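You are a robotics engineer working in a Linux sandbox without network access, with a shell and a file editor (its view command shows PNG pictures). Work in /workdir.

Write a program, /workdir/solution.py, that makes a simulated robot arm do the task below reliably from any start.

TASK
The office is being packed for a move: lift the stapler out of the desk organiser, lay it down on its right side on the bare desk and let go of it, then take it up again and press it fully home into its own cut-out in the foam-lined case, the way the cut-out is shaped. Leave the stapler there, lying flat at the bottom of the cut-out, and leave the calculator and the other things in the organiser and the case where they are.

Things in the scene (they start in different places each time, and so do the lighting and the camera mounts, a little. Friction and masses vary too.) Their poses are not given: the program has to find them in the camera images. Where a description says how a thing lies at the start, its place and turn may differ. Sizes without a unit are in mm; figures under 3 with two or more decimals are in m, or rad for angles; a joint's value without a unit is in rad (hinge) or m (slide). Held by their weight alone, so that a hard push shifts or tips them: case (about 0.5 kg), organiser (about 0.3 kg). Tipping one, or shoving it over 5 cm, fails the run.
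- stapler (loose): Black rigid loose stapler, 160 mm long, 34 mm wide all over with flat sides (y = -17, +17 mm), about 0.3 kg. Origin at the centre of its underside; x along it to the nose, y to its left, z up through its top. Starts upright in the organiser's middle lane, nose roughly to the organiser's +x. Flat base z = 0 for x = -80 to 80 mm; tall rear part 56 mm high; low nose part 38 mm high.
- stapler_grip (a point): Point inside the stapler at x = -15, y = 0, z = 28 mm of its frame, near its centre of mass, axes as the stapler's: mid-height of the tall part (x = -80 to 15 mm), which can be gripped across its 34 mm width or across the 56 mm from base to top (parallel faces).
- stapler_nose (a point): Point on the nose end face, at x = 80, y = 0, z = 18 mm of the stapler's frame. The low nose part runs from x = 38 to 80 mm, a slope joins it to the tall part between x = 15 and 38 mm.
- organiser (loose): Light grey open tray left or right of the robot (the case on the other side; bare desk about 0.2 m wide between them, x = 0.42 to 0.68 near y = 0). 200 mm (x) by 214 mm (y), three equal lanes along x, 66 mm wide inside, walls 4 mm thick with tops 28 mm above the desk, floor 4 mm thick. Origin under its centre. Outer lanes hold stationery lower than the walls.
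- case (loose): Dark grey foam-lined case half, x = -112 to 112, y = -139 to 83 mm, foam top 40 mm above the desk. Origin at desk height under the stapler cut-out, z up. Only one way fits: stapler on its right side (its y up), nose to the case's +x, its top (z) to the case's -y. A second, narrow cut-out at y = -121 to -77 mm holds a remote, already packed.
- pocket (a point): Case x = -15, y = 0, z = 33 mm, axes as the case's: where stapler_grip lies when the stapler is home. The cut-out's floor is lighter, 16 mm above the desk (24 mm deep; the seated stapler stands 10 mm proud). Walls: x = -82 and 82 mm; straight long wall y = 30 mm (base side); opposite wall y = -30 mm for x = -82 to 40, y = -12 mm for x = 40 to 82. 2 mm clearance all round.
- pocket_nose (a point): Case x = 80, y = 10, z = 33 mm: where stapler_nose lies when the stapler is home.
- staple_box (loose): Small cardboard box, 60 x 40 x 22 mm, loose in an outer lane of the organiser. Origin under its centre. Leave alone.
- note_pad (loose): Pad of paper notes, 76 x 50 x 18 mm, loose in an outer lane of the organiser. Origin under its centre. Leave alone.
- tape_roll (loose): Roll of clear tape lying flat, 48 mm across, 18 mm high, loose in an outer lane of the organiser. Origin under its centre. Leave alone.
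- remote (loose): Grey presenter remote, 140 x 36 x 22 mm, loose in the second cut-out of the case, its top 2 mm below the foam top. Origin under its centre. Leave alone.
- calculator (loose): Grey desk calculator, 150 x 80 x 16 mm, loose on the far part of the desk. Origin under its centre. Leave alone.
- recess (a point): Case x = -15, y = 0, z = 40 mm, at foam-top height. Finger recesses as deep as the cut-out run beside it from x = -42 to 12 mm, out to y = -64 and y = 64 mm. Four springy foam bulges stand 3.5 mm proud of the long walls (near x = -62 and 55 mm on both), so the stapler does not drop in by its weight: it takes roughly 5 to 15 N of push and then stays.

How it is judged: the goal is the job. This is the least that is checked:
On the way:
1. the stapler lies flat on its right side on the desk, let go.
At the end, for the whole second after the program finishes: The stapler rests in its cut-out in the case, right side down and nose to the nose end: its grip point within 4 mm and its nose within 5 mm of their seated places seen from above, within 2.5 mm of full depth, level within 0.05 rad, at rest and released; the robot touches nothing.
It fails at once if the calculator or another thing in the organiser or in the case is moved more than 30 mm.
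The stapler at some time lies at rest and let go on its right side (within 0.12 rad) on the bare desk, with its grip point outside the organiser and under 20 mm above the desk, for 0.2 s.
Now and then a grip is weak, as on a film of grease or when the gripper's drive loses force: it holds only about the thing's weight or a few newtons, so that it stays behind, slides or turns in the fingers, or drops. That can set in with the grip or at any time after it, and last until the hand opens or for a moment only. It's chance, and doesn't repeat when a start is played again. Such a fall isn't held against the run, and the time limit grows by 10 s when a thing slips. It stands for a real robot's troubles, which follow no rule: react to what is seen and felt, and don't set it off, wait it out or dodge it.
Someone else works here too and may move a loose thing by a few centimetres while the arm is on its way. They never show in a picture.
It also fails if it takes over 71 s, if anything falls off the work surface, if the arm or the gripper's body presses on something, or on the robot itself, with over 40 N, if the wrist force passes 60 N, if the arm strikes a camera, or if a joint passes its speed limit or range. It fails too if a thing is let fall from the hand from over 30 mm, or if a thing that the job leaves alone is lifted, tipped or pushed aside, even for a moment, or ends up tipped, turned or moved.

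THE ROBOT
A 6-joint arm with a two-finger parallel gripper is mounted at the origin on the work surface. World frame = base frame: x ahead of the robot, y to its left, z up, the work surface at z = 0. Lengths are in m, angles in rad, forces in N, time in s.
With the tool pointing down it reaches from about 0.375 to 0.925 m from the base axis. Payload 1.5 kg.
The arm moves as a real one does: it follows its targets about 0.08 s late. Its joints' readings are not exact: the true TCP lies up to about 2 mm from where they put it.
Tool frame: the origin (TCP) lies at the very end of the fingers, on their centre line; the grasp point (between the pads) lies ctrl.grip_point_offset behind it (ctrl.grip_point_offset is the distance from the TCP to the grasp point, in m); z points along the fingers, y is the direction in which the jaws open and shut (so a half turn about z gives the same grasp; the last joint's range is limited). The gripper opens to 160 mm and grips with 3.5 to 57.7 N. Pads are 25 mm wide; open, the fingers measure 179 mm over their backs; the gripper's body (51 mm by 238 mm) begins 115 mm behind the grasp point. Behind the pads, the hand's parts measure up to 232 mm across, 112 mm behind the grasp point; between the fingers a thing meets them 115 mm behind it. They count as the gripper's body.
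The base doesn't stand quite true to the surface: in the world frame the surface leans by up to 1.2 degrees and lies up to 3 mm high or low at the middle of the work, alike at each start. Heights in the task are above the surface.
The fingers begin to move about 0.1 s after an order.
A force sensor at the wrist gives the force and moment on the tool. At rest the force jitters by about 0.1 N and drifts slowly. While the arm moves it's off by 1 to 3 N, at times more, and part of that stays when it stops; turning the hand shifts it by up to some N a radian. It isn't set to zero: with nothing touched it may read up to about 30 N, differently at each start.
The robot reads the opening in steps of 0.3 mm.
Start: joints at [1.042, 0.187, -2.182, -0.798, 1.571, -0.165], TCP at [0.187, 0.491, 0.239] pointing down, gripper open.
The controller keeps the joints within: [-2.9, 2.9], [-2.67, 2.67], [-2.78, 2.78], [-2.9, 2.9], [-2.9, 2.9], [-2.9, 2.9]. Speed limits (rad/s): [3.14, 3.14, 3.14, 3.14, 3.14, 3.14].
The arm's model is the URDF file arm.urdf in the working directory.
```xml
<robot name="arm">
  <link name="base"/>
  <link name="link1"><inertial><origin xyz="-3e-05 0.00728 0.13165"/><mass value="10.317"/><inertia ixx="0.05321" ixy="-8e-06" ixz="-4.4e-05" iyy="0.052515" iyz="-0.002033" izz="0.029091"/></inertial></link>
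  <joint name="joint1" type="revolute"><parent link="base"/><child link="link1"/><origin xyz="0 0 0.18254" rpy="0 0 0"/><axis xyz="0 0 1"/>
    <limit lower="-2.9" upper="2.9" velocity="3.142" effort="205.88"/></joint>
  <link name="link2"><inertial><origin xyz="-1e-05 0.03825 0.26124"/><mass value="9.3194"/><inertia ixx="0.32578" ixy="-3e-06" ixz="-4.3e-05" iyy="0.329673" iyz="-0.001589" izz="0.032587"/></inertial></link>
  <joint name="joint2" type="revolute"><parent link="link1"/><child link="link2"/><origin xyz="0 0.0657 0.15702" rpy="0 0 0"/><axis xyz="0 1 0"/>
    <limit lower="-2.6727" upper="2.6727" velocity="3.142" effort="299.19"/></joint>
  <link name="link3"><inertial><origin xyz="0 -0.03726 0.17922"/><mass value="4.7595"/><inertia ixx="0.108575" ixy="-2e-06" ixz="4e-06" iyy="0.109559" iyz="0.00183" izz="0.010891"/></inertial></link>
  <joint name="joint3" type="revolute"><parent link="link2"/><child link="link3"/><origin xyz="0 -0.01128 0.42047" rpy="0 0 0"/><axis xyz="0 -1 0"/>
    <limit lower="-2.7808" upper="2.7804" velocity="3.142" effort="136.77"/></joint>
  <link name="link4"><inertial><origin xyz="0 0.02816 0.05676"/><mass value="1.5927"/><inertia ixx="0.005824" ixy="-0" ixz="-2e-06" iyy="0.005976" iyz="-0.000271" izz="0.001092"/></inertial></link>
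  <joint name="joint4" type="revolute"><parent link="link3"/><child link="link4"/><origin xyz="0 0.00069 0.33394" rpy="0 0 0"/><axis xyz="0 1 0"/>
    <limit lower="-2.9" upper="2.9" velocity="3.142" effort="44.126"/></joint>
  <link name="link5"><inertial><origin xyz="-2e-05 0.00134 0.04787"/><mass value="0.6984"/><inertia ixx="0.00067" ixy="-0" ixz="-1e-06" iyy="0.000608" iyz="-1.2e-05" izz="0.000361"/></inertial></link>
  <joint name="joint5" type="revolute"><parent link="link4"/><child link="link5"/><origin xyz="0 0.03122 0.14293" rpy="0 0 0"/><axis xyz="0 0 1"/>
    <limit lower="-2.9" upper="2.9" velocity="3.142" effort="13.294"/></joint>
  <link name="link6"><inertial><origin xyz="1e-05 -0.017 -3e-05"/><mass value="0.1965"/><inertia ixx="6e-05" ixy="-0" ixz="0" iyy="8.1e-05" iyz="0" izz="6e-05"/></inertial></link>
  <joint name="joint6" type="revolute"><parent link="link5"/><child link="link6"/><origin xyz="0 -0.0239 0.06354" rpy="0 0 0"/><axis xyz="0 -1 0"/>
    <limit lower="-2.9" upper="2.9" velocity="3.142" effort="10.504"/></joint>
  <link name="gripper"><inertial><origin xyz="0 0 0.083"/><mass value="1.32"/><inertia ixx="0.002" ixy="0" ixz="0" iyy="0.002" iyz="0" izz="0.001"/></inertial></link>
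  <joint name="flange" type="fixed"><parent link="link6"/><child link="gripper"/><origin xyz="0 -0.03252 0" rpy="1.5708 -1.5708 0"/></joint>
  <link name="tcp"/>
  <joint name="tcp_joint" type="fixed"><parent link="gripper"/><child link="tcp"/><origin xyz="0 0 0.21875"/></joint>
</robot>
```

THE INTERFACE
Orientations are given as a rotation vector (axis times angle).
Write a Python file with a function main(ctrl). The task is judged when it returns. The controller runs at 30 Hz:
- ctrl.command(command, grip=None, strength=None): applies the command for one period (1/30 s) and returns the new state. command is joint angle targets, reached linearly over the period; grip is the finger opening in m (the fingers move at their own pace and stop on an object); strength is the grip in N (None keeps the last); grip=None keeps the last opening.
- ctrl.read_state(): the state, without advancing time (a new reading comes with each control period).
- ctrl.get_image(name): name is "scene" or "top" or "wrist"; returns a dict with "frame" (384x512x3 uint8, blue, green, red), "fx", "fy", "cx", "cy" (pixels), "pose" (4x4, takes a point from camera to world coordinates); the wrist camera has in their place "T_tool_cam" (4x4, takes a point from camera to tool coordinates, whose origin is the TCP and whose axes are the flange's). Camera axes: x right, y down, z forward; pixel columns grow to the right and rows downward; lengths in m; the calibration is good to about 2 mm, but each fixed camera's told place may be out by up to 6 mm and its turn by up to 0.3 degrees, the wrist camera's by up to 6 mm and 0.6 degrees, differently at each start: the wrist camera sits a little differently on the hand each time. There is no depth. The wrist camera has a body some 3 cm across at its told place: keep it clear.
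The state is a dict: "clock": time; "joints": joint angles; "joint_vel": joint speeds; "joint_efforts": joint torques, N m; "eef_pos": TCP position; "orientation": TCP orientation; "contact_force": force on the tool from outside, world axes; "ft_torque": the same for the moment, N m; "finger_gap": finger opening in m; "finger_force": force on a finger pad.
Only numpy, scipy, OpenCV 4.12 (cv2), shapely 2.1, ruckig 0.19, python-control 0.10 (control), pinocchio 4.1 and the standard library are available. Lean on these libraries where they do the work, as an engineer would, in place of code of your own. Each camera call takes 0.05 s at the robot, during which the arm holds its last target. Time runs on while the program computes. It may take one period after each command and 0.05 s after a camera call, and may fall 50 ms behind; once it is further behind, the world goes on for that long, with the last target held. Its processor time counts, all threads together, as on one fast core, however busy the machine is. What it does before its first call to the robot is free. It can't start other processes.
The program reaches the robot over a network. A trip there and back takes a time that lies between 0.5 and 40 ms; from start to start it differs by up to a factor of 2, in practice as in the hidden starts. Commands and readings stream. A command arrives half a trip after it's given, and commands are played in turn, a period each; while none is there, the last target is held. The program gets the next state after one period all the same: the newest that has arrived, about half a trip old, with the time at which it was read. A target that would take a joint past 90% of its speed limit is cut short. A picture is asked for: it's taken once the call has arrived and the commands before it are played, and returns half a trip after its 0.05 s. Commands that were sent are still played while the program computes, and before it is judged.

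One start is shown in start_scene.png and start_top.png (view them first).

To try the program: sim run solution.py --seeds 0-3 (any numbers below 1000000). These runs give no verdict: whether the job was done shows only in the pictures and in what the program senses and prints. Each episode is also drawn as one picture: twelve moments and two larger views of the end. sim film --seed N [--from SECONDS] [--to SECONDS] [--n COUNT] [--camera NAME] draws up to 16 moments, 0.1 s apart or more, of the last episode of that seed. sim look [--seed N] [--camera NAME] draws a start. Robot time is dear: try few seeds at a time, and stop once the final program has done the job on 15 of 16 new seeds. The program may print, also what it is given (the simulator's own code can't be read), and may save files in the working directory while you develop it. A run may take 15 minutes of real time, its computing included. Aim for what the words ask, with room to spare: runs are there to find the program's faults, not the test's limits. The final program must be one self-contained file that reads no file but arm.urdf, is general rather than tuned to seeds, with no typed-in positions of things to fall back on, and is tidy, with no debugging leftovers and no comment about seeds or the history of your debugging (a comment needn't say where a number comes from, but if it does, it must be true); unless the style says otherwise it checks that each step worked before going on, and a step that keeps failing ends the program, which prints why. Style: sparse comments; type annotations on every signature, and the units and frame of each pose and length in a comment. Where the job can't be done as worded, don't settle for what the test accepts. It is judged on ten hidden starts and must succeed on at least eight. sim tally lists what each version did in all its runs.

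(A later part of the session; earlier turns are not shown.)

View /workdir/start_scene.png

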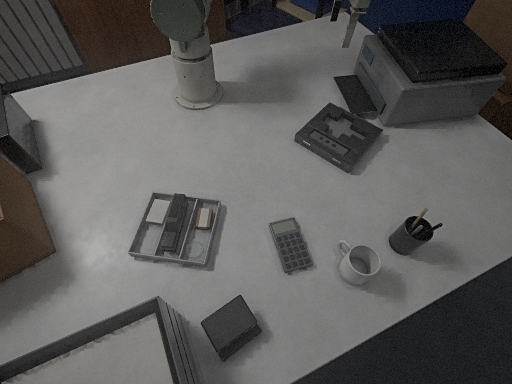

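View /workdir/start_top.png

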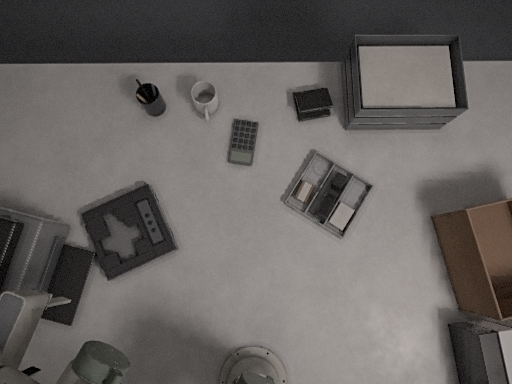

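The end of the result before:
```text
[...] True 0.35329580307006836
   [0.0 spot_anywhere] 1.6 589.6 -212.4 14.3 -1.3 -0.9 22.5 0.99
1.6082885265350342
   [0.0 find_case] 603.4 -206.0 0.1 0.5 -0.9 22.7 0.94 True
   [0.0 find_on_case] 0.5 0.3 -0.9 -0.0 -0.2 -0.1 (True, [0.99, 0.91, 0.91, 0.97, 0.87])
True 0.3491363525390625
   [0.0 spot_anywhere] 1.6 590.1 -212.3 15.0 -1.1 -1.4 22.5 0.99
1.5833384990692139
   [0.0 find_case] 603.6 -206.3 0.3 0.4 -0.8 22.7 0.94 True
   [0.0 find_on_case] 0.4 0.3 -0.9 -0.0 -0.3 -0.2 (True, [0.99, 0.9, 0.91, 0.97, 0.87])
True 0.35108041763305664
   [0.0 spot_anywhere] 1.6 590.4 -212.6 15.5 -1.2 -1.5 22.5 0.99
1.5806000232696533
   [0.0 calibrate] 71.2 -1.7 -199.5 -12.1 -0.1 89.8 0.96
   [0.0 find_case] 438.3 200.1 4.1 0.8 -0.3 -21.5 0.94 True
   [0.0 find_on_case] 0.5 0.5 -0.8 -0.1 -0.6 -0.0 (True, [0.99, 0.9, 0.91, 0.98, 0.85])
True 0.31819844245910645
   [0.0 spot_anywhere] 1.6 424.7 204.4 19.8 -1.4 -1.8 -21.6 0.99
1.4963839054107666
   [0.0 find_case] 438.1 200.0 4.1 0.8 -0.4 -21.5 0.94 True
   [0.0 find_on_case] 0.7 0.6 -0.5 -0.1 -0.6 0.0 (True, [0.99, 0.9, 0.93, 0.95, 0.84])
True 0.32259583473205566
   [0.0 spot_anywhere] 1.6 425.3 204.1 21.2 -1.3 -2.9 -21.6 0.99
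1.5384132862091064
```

```bash
cd /workdir; sim run dev/run.py --seeds 3-6
```

```text
seed 3: ran (44.58 s, 2.45 s of it while the program computed)
  peaks (forces smoothed over 0.04 s; joint_speed as a share of its limit): {'wrist_N': 36.57, 'joint_speed': 0.51}
  printed:
       [0.0 calibrate] 66.7 -0.9 -195.8 -12.1 0.2 90.2 1.00
       [2.3 spot_in_lane] 455.8 275.2 9.2 1.4 0.2 -36.0 | 0.67 | org 464.5 271.4 5.0 1.4 -0.1 -35.4
       [2.3 find_stapler] 0.0 443.7 284.0 9.2 1.4 0.2 -36.0
      6.4 s: the stapler slipped out of the fingers
       [8.3 spot_in_lane] 455.8 274.9 8.6 1.3 0.1 -36.2 | 0.65 | org 464.4 271.1 4.8 1.3 -0.1 -35.4
       [8.3 find_stapler] 0.0 443.7 283.8 8.6 1.3 0.1 -36.2
       [12.4 gauge] 14.7 -0.0 31.2 180.0 -0.6 0.2 d=1.2 sc 0.51 F=55
       [12.4 pick] 
       [12.4 free_spot] 500.0 -24.0 0.0 0.0 0.0 50.0
       [14.9 gauge] 14.8 -0.1 30.4 179.9 -0.3 0.2 d=1.5 sc 0.49 F=55
       [21.3 lay_down] 
       [22.7 find_stapler] 1.6 496.8 -23.1 0.9 0.0 0.2 48.6
       [26.6 gauge] 15.0 -28.3 -10.3 -89.9 0.1 -0.0 d=0.6 sc 0.55 F=55
       [26.6 pick] 
     26.7 s: took the stapler up from its right side on the desk
       [26.8 marks_in_hand] 13.5 -28.3 -10.3 -89.9 0.1 -0.0 0.97
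       [29.2 marks_in_hand] 14.5 -28.5 -10.3 -89.9 0.1 0.3 0.91
       [29.2 find_case] 540.0 -342.1 -2.3 0.4 -0.6 3.6 0.95 True
       [33.6 push_in] 1.4 -0.6 1.0 -0.5 -0.6 0.1
       [34.7 insert] 
       [35.7 find_case] 539.8 -341.7 -2.7 0.9 -0.8 3.6 0.93 True
       [35.7 find_on_case] 0.2 0.5 -1.6 -0.0 0.8 -0.2 (True, [0.99, 0.99, 0.9, 0.99, 0.88])
       [35.7 find_stapler] 1.6 525.1 -342.4 11.7 0.8 -0.0 3.4
     41.7 s: pressed: the ends stand [ 0.6 -0.1] mm above home
       [42.8 find_case] 540.0 -342.2 -2.4 0.9 -0.8 3.6 0.93 True
       [42.8 find_on_case] 0.2 0.0 -2.4 -0.1 1.2 -0.1 (True, [0.99, 0.9, 0.91, 0.98, 0.88])
       [42.8 find_stapler] 1.6 525.4 -343.2 11.4 0.8 0.5 3.5
     42.9 s: the stapler is home
    data/run_3998.pkl
seed 4: ran (41.25 s, 2.17 s of it while the program computed)
  peaks (forces smoothed over 0.04 s; joint_speed as a share of its limit): {'wrist_N': 41.52, 'joint_speed': 0.5}
  printed:
       [0.0 calibrate] 65.6 -0.3 -202.8 -12.2 0.1 90.4 1.00
       [3.3 spot_in_lane] 530.0 -234.0 2.9 0.6 0.4 -36.8 | 0.74 | org 525.3 -238.0 -1.2 0.5 0.3 -36.5
       [3.3 find_stapler] 0.0 518.0 -225.0 3.0 0.6 0.4 -36.8
       [7.5 gauge] 14.4 -0.1 31.2 -180.0 -0.4 0.1 d=1.0 sc 0.52 F=55
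       [7.5 pick] 
       [7.5 free_spot] 412.0 -8.0 0.0 0.0 0.0 90.0
       [9.9 gauge] 14.5 -0.1 31.2 -180.0 -0.3 0.0 d=0.3 sc 0.50 F=55
       [16.9 lay_down] 
       [18.7 find_stapler] 1.6 408.1 -6.9 0.9 -0.1 0.0 89.6
       [22.7 gauge] 15.2 -28.3 -10.5 -90.0 0.4 -0.0 d=1.1 sc 0.57 F=55
       [22.7 pick] 
     22.8 s: took the stapler up from its right side on the desk
       [22.9 marks_in_hand] 15.1 -28.3 -10.5 -90.0 0.4 0.0 1.00
       [26.1 marks_in_hand] 15.1 -28.0 -10.5 -90.0 0.4 -0.0 1.00
       [26.1 find_case] 538.8 262.9 5.2 0.2 0.1 -22.1 0.95 True
       [30.1 push_in] 1.0 -0.0 1.0 0.1 -0.6 -0.2
       [31.2 insert] 
       [32.3 find_case] 538.4 262.7 5.4 0.7 0.1 -22.1 0.94 True
       [32.3 find_on_case] -1.0 -0.2 -1.8 -0.0 0.8 -0.4 (True, [1.0, 0.96, 0.93, 0.99, 0.88])
       [32.3 find_stapler] 1.6 523.8 268.5 19.8 0.6 0.9 -22.4
     38.3 s: pressed: the ends stand [0.2 0.4] mm above home
       [39.5 find_case] 538.6 262.7 5.5 0.8 0.0 -22.1 0.93 True
       [39.5 find_on_case] -0.8 -0.1 -1.7 -0.0 0.5 -0.3 (True, [1.0, 0.99, 0.92, 0.98, 0.85])
       [39.5 find_stapler] 1.6 524.1 268.4 20.0 0.8 0.6 -22.4
     39.5 s: the stapler is home
    data/run_1242.pkl
seed 5: ran (52.6 s, 2.45 s of it while the program computed)
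  peaks (forces smoothed over 0.04 s; joint_speed as a share of its limit): {'wrist_N': 38.26, 'joint_speed': 0.51}
  printed:
       [0.0 calibrate] 62.9 -2.1 -200.6 -12.2 -0.0 89.8 1.00
       [2.5 spot_in_lane] 579.5 240.7 9.3 1.2 0.2 -25.9 | 0.83 | org 567.6 243.8 5.6 1.3 0.1 -25.2
       [2.5 find_stapler] 0.0 566.0 247.3 9.3 1.2 0.2 -25.9
       [6.5 gauge] 14.8 -0.0 31.3 180.0 -0.1 0.1 d=0.5 sc 0.55 F=55
       [6.5 pick] 
       [6.5 free_spot] 444.0 -24.0 0.0 0.0 0.0 60.0
       [8.9 gauge] 14.8 -0.1 30.5 180.0 0.1 0.0 d=1.0 sc 0.55 F=55
       [15.6 lay_down] 
       [17.2 find_stapler] 1.6 441.1 -24.0 0.8 0.2 0.2 58.6
       [21.1 gauge] 14.9 -28.3 -10.3 -90.1 0.3 -0.0 d=0.9 sc 0.54 F=55
       [21.1 pick] 
     21.2 s: took the stapler up from its right side on the desk
       [21.3 marks_in_hand] 14.8 -28.3 -10.3 -90.1 0.3 -0.0 1.00
       [23.2 marks_in_hand] 17.3 -28.0 -10.2 -90.1 0.3 0.1 1.00
       [23.2 free_spot] 444.0 -24.0 0.0 0.0 0.0 60.0
       [24.9 gauge] 15.5 -28.3 -6.8 -90.2 -0.2 0.1 d=4.2 sc 0.54 F=55
       [29.3 put_down] 
     29.3 s: the stapler shifted in the fingers on the way to the case
       [31.1 find_stapler] 1.6 443.9 -24.1 0.8 0.1 0.2 60.2
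       [34.9 gauge] 14.9 -28.3 -10.2 -90.1 0.3 -0.0 d=0.8 sc 0.54 F=55
       [34.9 pick] 
     35.0 s: took the stapler up from its right side on the desk
       [35.2 marks_in_hand] 14.8 -28.3 -10.2 -90.1 0.3 0.0 1.00
       [37.1 marks_in_hand] 15.1 -28.1 -10.2 -90.1 0.3 0.1 1.00
       [37.1 find_case] 393.3 -249.0 -2.1 0.5 -0.3 -11.6 0.95 True
       [41.3 push_in] 2.1 -0.9 0.6 -0.3 -0.8 0.1
       [42.4 insert] 
       [43.6 find_case] 393.6 -249.5 -2.2 0.9 -0.5 -11.6 0.94 True
       [43.6 find_on_case] 0.4 0.3 -1.4 -0.0 0.7 -0.0 (True, [0.98, 0.92, 0.92, 0.96, 0.88])
       [43.6 find_stapler] 1.6 379.4 -246.5 12.5 0.9 0.2 -11.6
     49.6 s: pressed: the ends stand [ 0.5 -0.2] mm above home
       [50.8 find_case] 393.6 -249.7 -2.1 1.0 -0.5 -11.6 0.93 True
       [50.8 find_on_case] 0.9 0.3 -1.3 -0.0 0.1 0.1 (True, [0.97, 0.9, 0.93, 0.94, 0.87])
       [50.8 find_stapler] 1.6 379.7 -246.8 12.6 1.0 -0.4 -11.5
     50.9 s: the stapler is home
    data/run_565.pkl
seed 6: stopped at 91.01 s: out of time (91.01 s, 20.18 s of it while the program computed)
  peaks (forces smoothed over 0.04 s; joint_speed as a share of its limit): {'wrist_N': 17.74, 'joint_speed': 0.51}
  printed:
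       [0.0 calibrate] 67.4 -2.3 -194.0 -12.1 0.1 90.3 1.00
       [3.3 spot_in_lane] 472.0 -241.5 1.8 1.0 -0.1 -1.4 | 0.83 | org 480.5 -233.9 -1.5 1.0 -0.3 2.5
       [3.3 find_stapler] 0.0 457.0 -241.1 1.8 1.0 -0.1 -1.4
      7.5 s: the stapler slipped out of the fingers
       [9.5 spot_in_lane] 471.7 -241.3 1.6 0.9 -0.1 -1.6 | 0.85 | org 480.3 -233.9 -1.7 1.0 -0.4 2.5
       [9.5 find_stapler] 0.0 456.7 -240.9 1.6 0.9 -0.1 -1.6
       [13.6 gauge] 14.7 -0.2 31.2 -179.9 -0.1 0.1 d=0.5 sc 0.68 F=55
       [13.6 pick] 
       [13.6 free_spot] 412.0 -24.0 0.0 0.0 0.0 90.0
       [15.6 gauge] 14.5 -0.2 34.0 -179.9 -1.0 0.1 d=4.0 sc 0.72 F=55
       [22.5 lay_down] 
       [24.3 find_stapler] 1.6 407.6 -23.4 0.6 0.1 -0.1 88.9
       [28.3 gauge] 15.0 -28.4 -10.3 -89.7 -0.1 0.0 d=0.7 sc 0.62 F=55
       [28.3 pick] 
     28.4 s: took the stapler up from its right side on the desk
       [28.6 marks_in_hand] 14.9 -28.4 -10.3 -89.7 -0.1 0.1 1.00
       [31.5 marks_in_hand] 14.9 -28.4 -10.3 -89.7 -0.1 0.1 1.00
       [31.5 find_case] 532.6 259.9 0.3 0.4 -0.3 -7.1 1.00 True
     33.0 s: the hand met something on its way
       [37.5 spot_anywhere] 0.0 393.7 -113.2 15.1 -1.2 0.1 92.9 0.34
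       [39.7 spot_anywhere] 0.0 403.3 -135.2 -11.9 -9.8 10.3 96.2 0.42
       [39.7 find_stapler] 0.0 403.3 -135.2 -11.9 -9.8 10.3 96.2
     42.3 s: the stapler is no longer where it was seen
       [44.3 spot_anywhere] 1.6 407.7 -215.9 -0.6 3.7 -10.4 92.1 0.38
       [47.5 spot_anywhere] 0.0 411.8 -208.5 -9.3 -14.6 14.1 96.6 0.49
       [47.5 find_stapler] 0.0 411.8 -208.5 -9.3 -14.6 14.1 96.6
     51.0 s: the stapler is no longer where it was seen
       [53.9 spot_in_lane] 478.2 -217.7 2.9 0.8 -0.4 1.2 | 0.24 | org 480.3 -234.1 -1.4 1.0 -0.5 2.4
       [56.0 spot_anywhere] 0.0 387.9 -258.0 3.1 3.6 -18.3 93.9 0.41
       [56.0 find_stapler] 0.0 387.9 -258.0 3.1 3.6 -18.3 93.9
     59.5 s: the stapler is no longer where it was seen
       [62.1 spot_in_lane] 477.3 -217.5 2.4 1.0 -0.6 1.1 | 0.24 | org 479.7 -234.0 -2.1 1.1 -0.7 2.3
       [64.3 spot_anywhere] 0.0 384.7 -270.1 -3.5 6.8 -13.3 91.8 0.37
       [67.5 spot_anywhere] 0.0 406.5 -258.6 16.8 2.3 -17.7 88.6 0.40
       [67.5 find_stapler] 0.0 406.5 -258.6 16.8 2.3 -17.7 88.6
     71.0 s: the stapler is no longer where it was seen
       [73.6 spot_in_lane] 468.8 -218.0 2.2 0.8 -0.4 1.2 | 0.26 | org 480.1 -233.9 -1.7 1.0 -0.4 2.5
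       [75.7 spot_anywhere] 0.0 388.6 -272.9 -9.8 4.4 -11.9 94.0 0.42
       [75.7 find_stapler] 0.0 388.6 -272.9 -9.8 4.4 -11.9 94.0
     79.4 s: the stapler is no longer where it was seen
       [82.5 spot_anywhere] 0.0 391.9 -272.1 -7.3 -1.8 -13.5 95.8 0.41
       [82.5 find_stapler] 0.0 391.9 -272.1 -7.3 -1.8 -13.5 95.8
     88.2 s: the fingers have no firm hold
    data/run_7419.pkl
seed 3 drawn, picture: /workdir/pics/film_12_3.png
seed 4 drawn, picture: /workdir/pics/film_12_4.png
seed 5 drawn, picture: /workdir/pics/film_12_5.png
seed 6 drawn, picture: /workdir/pics/film_12_6.png
4 run
```

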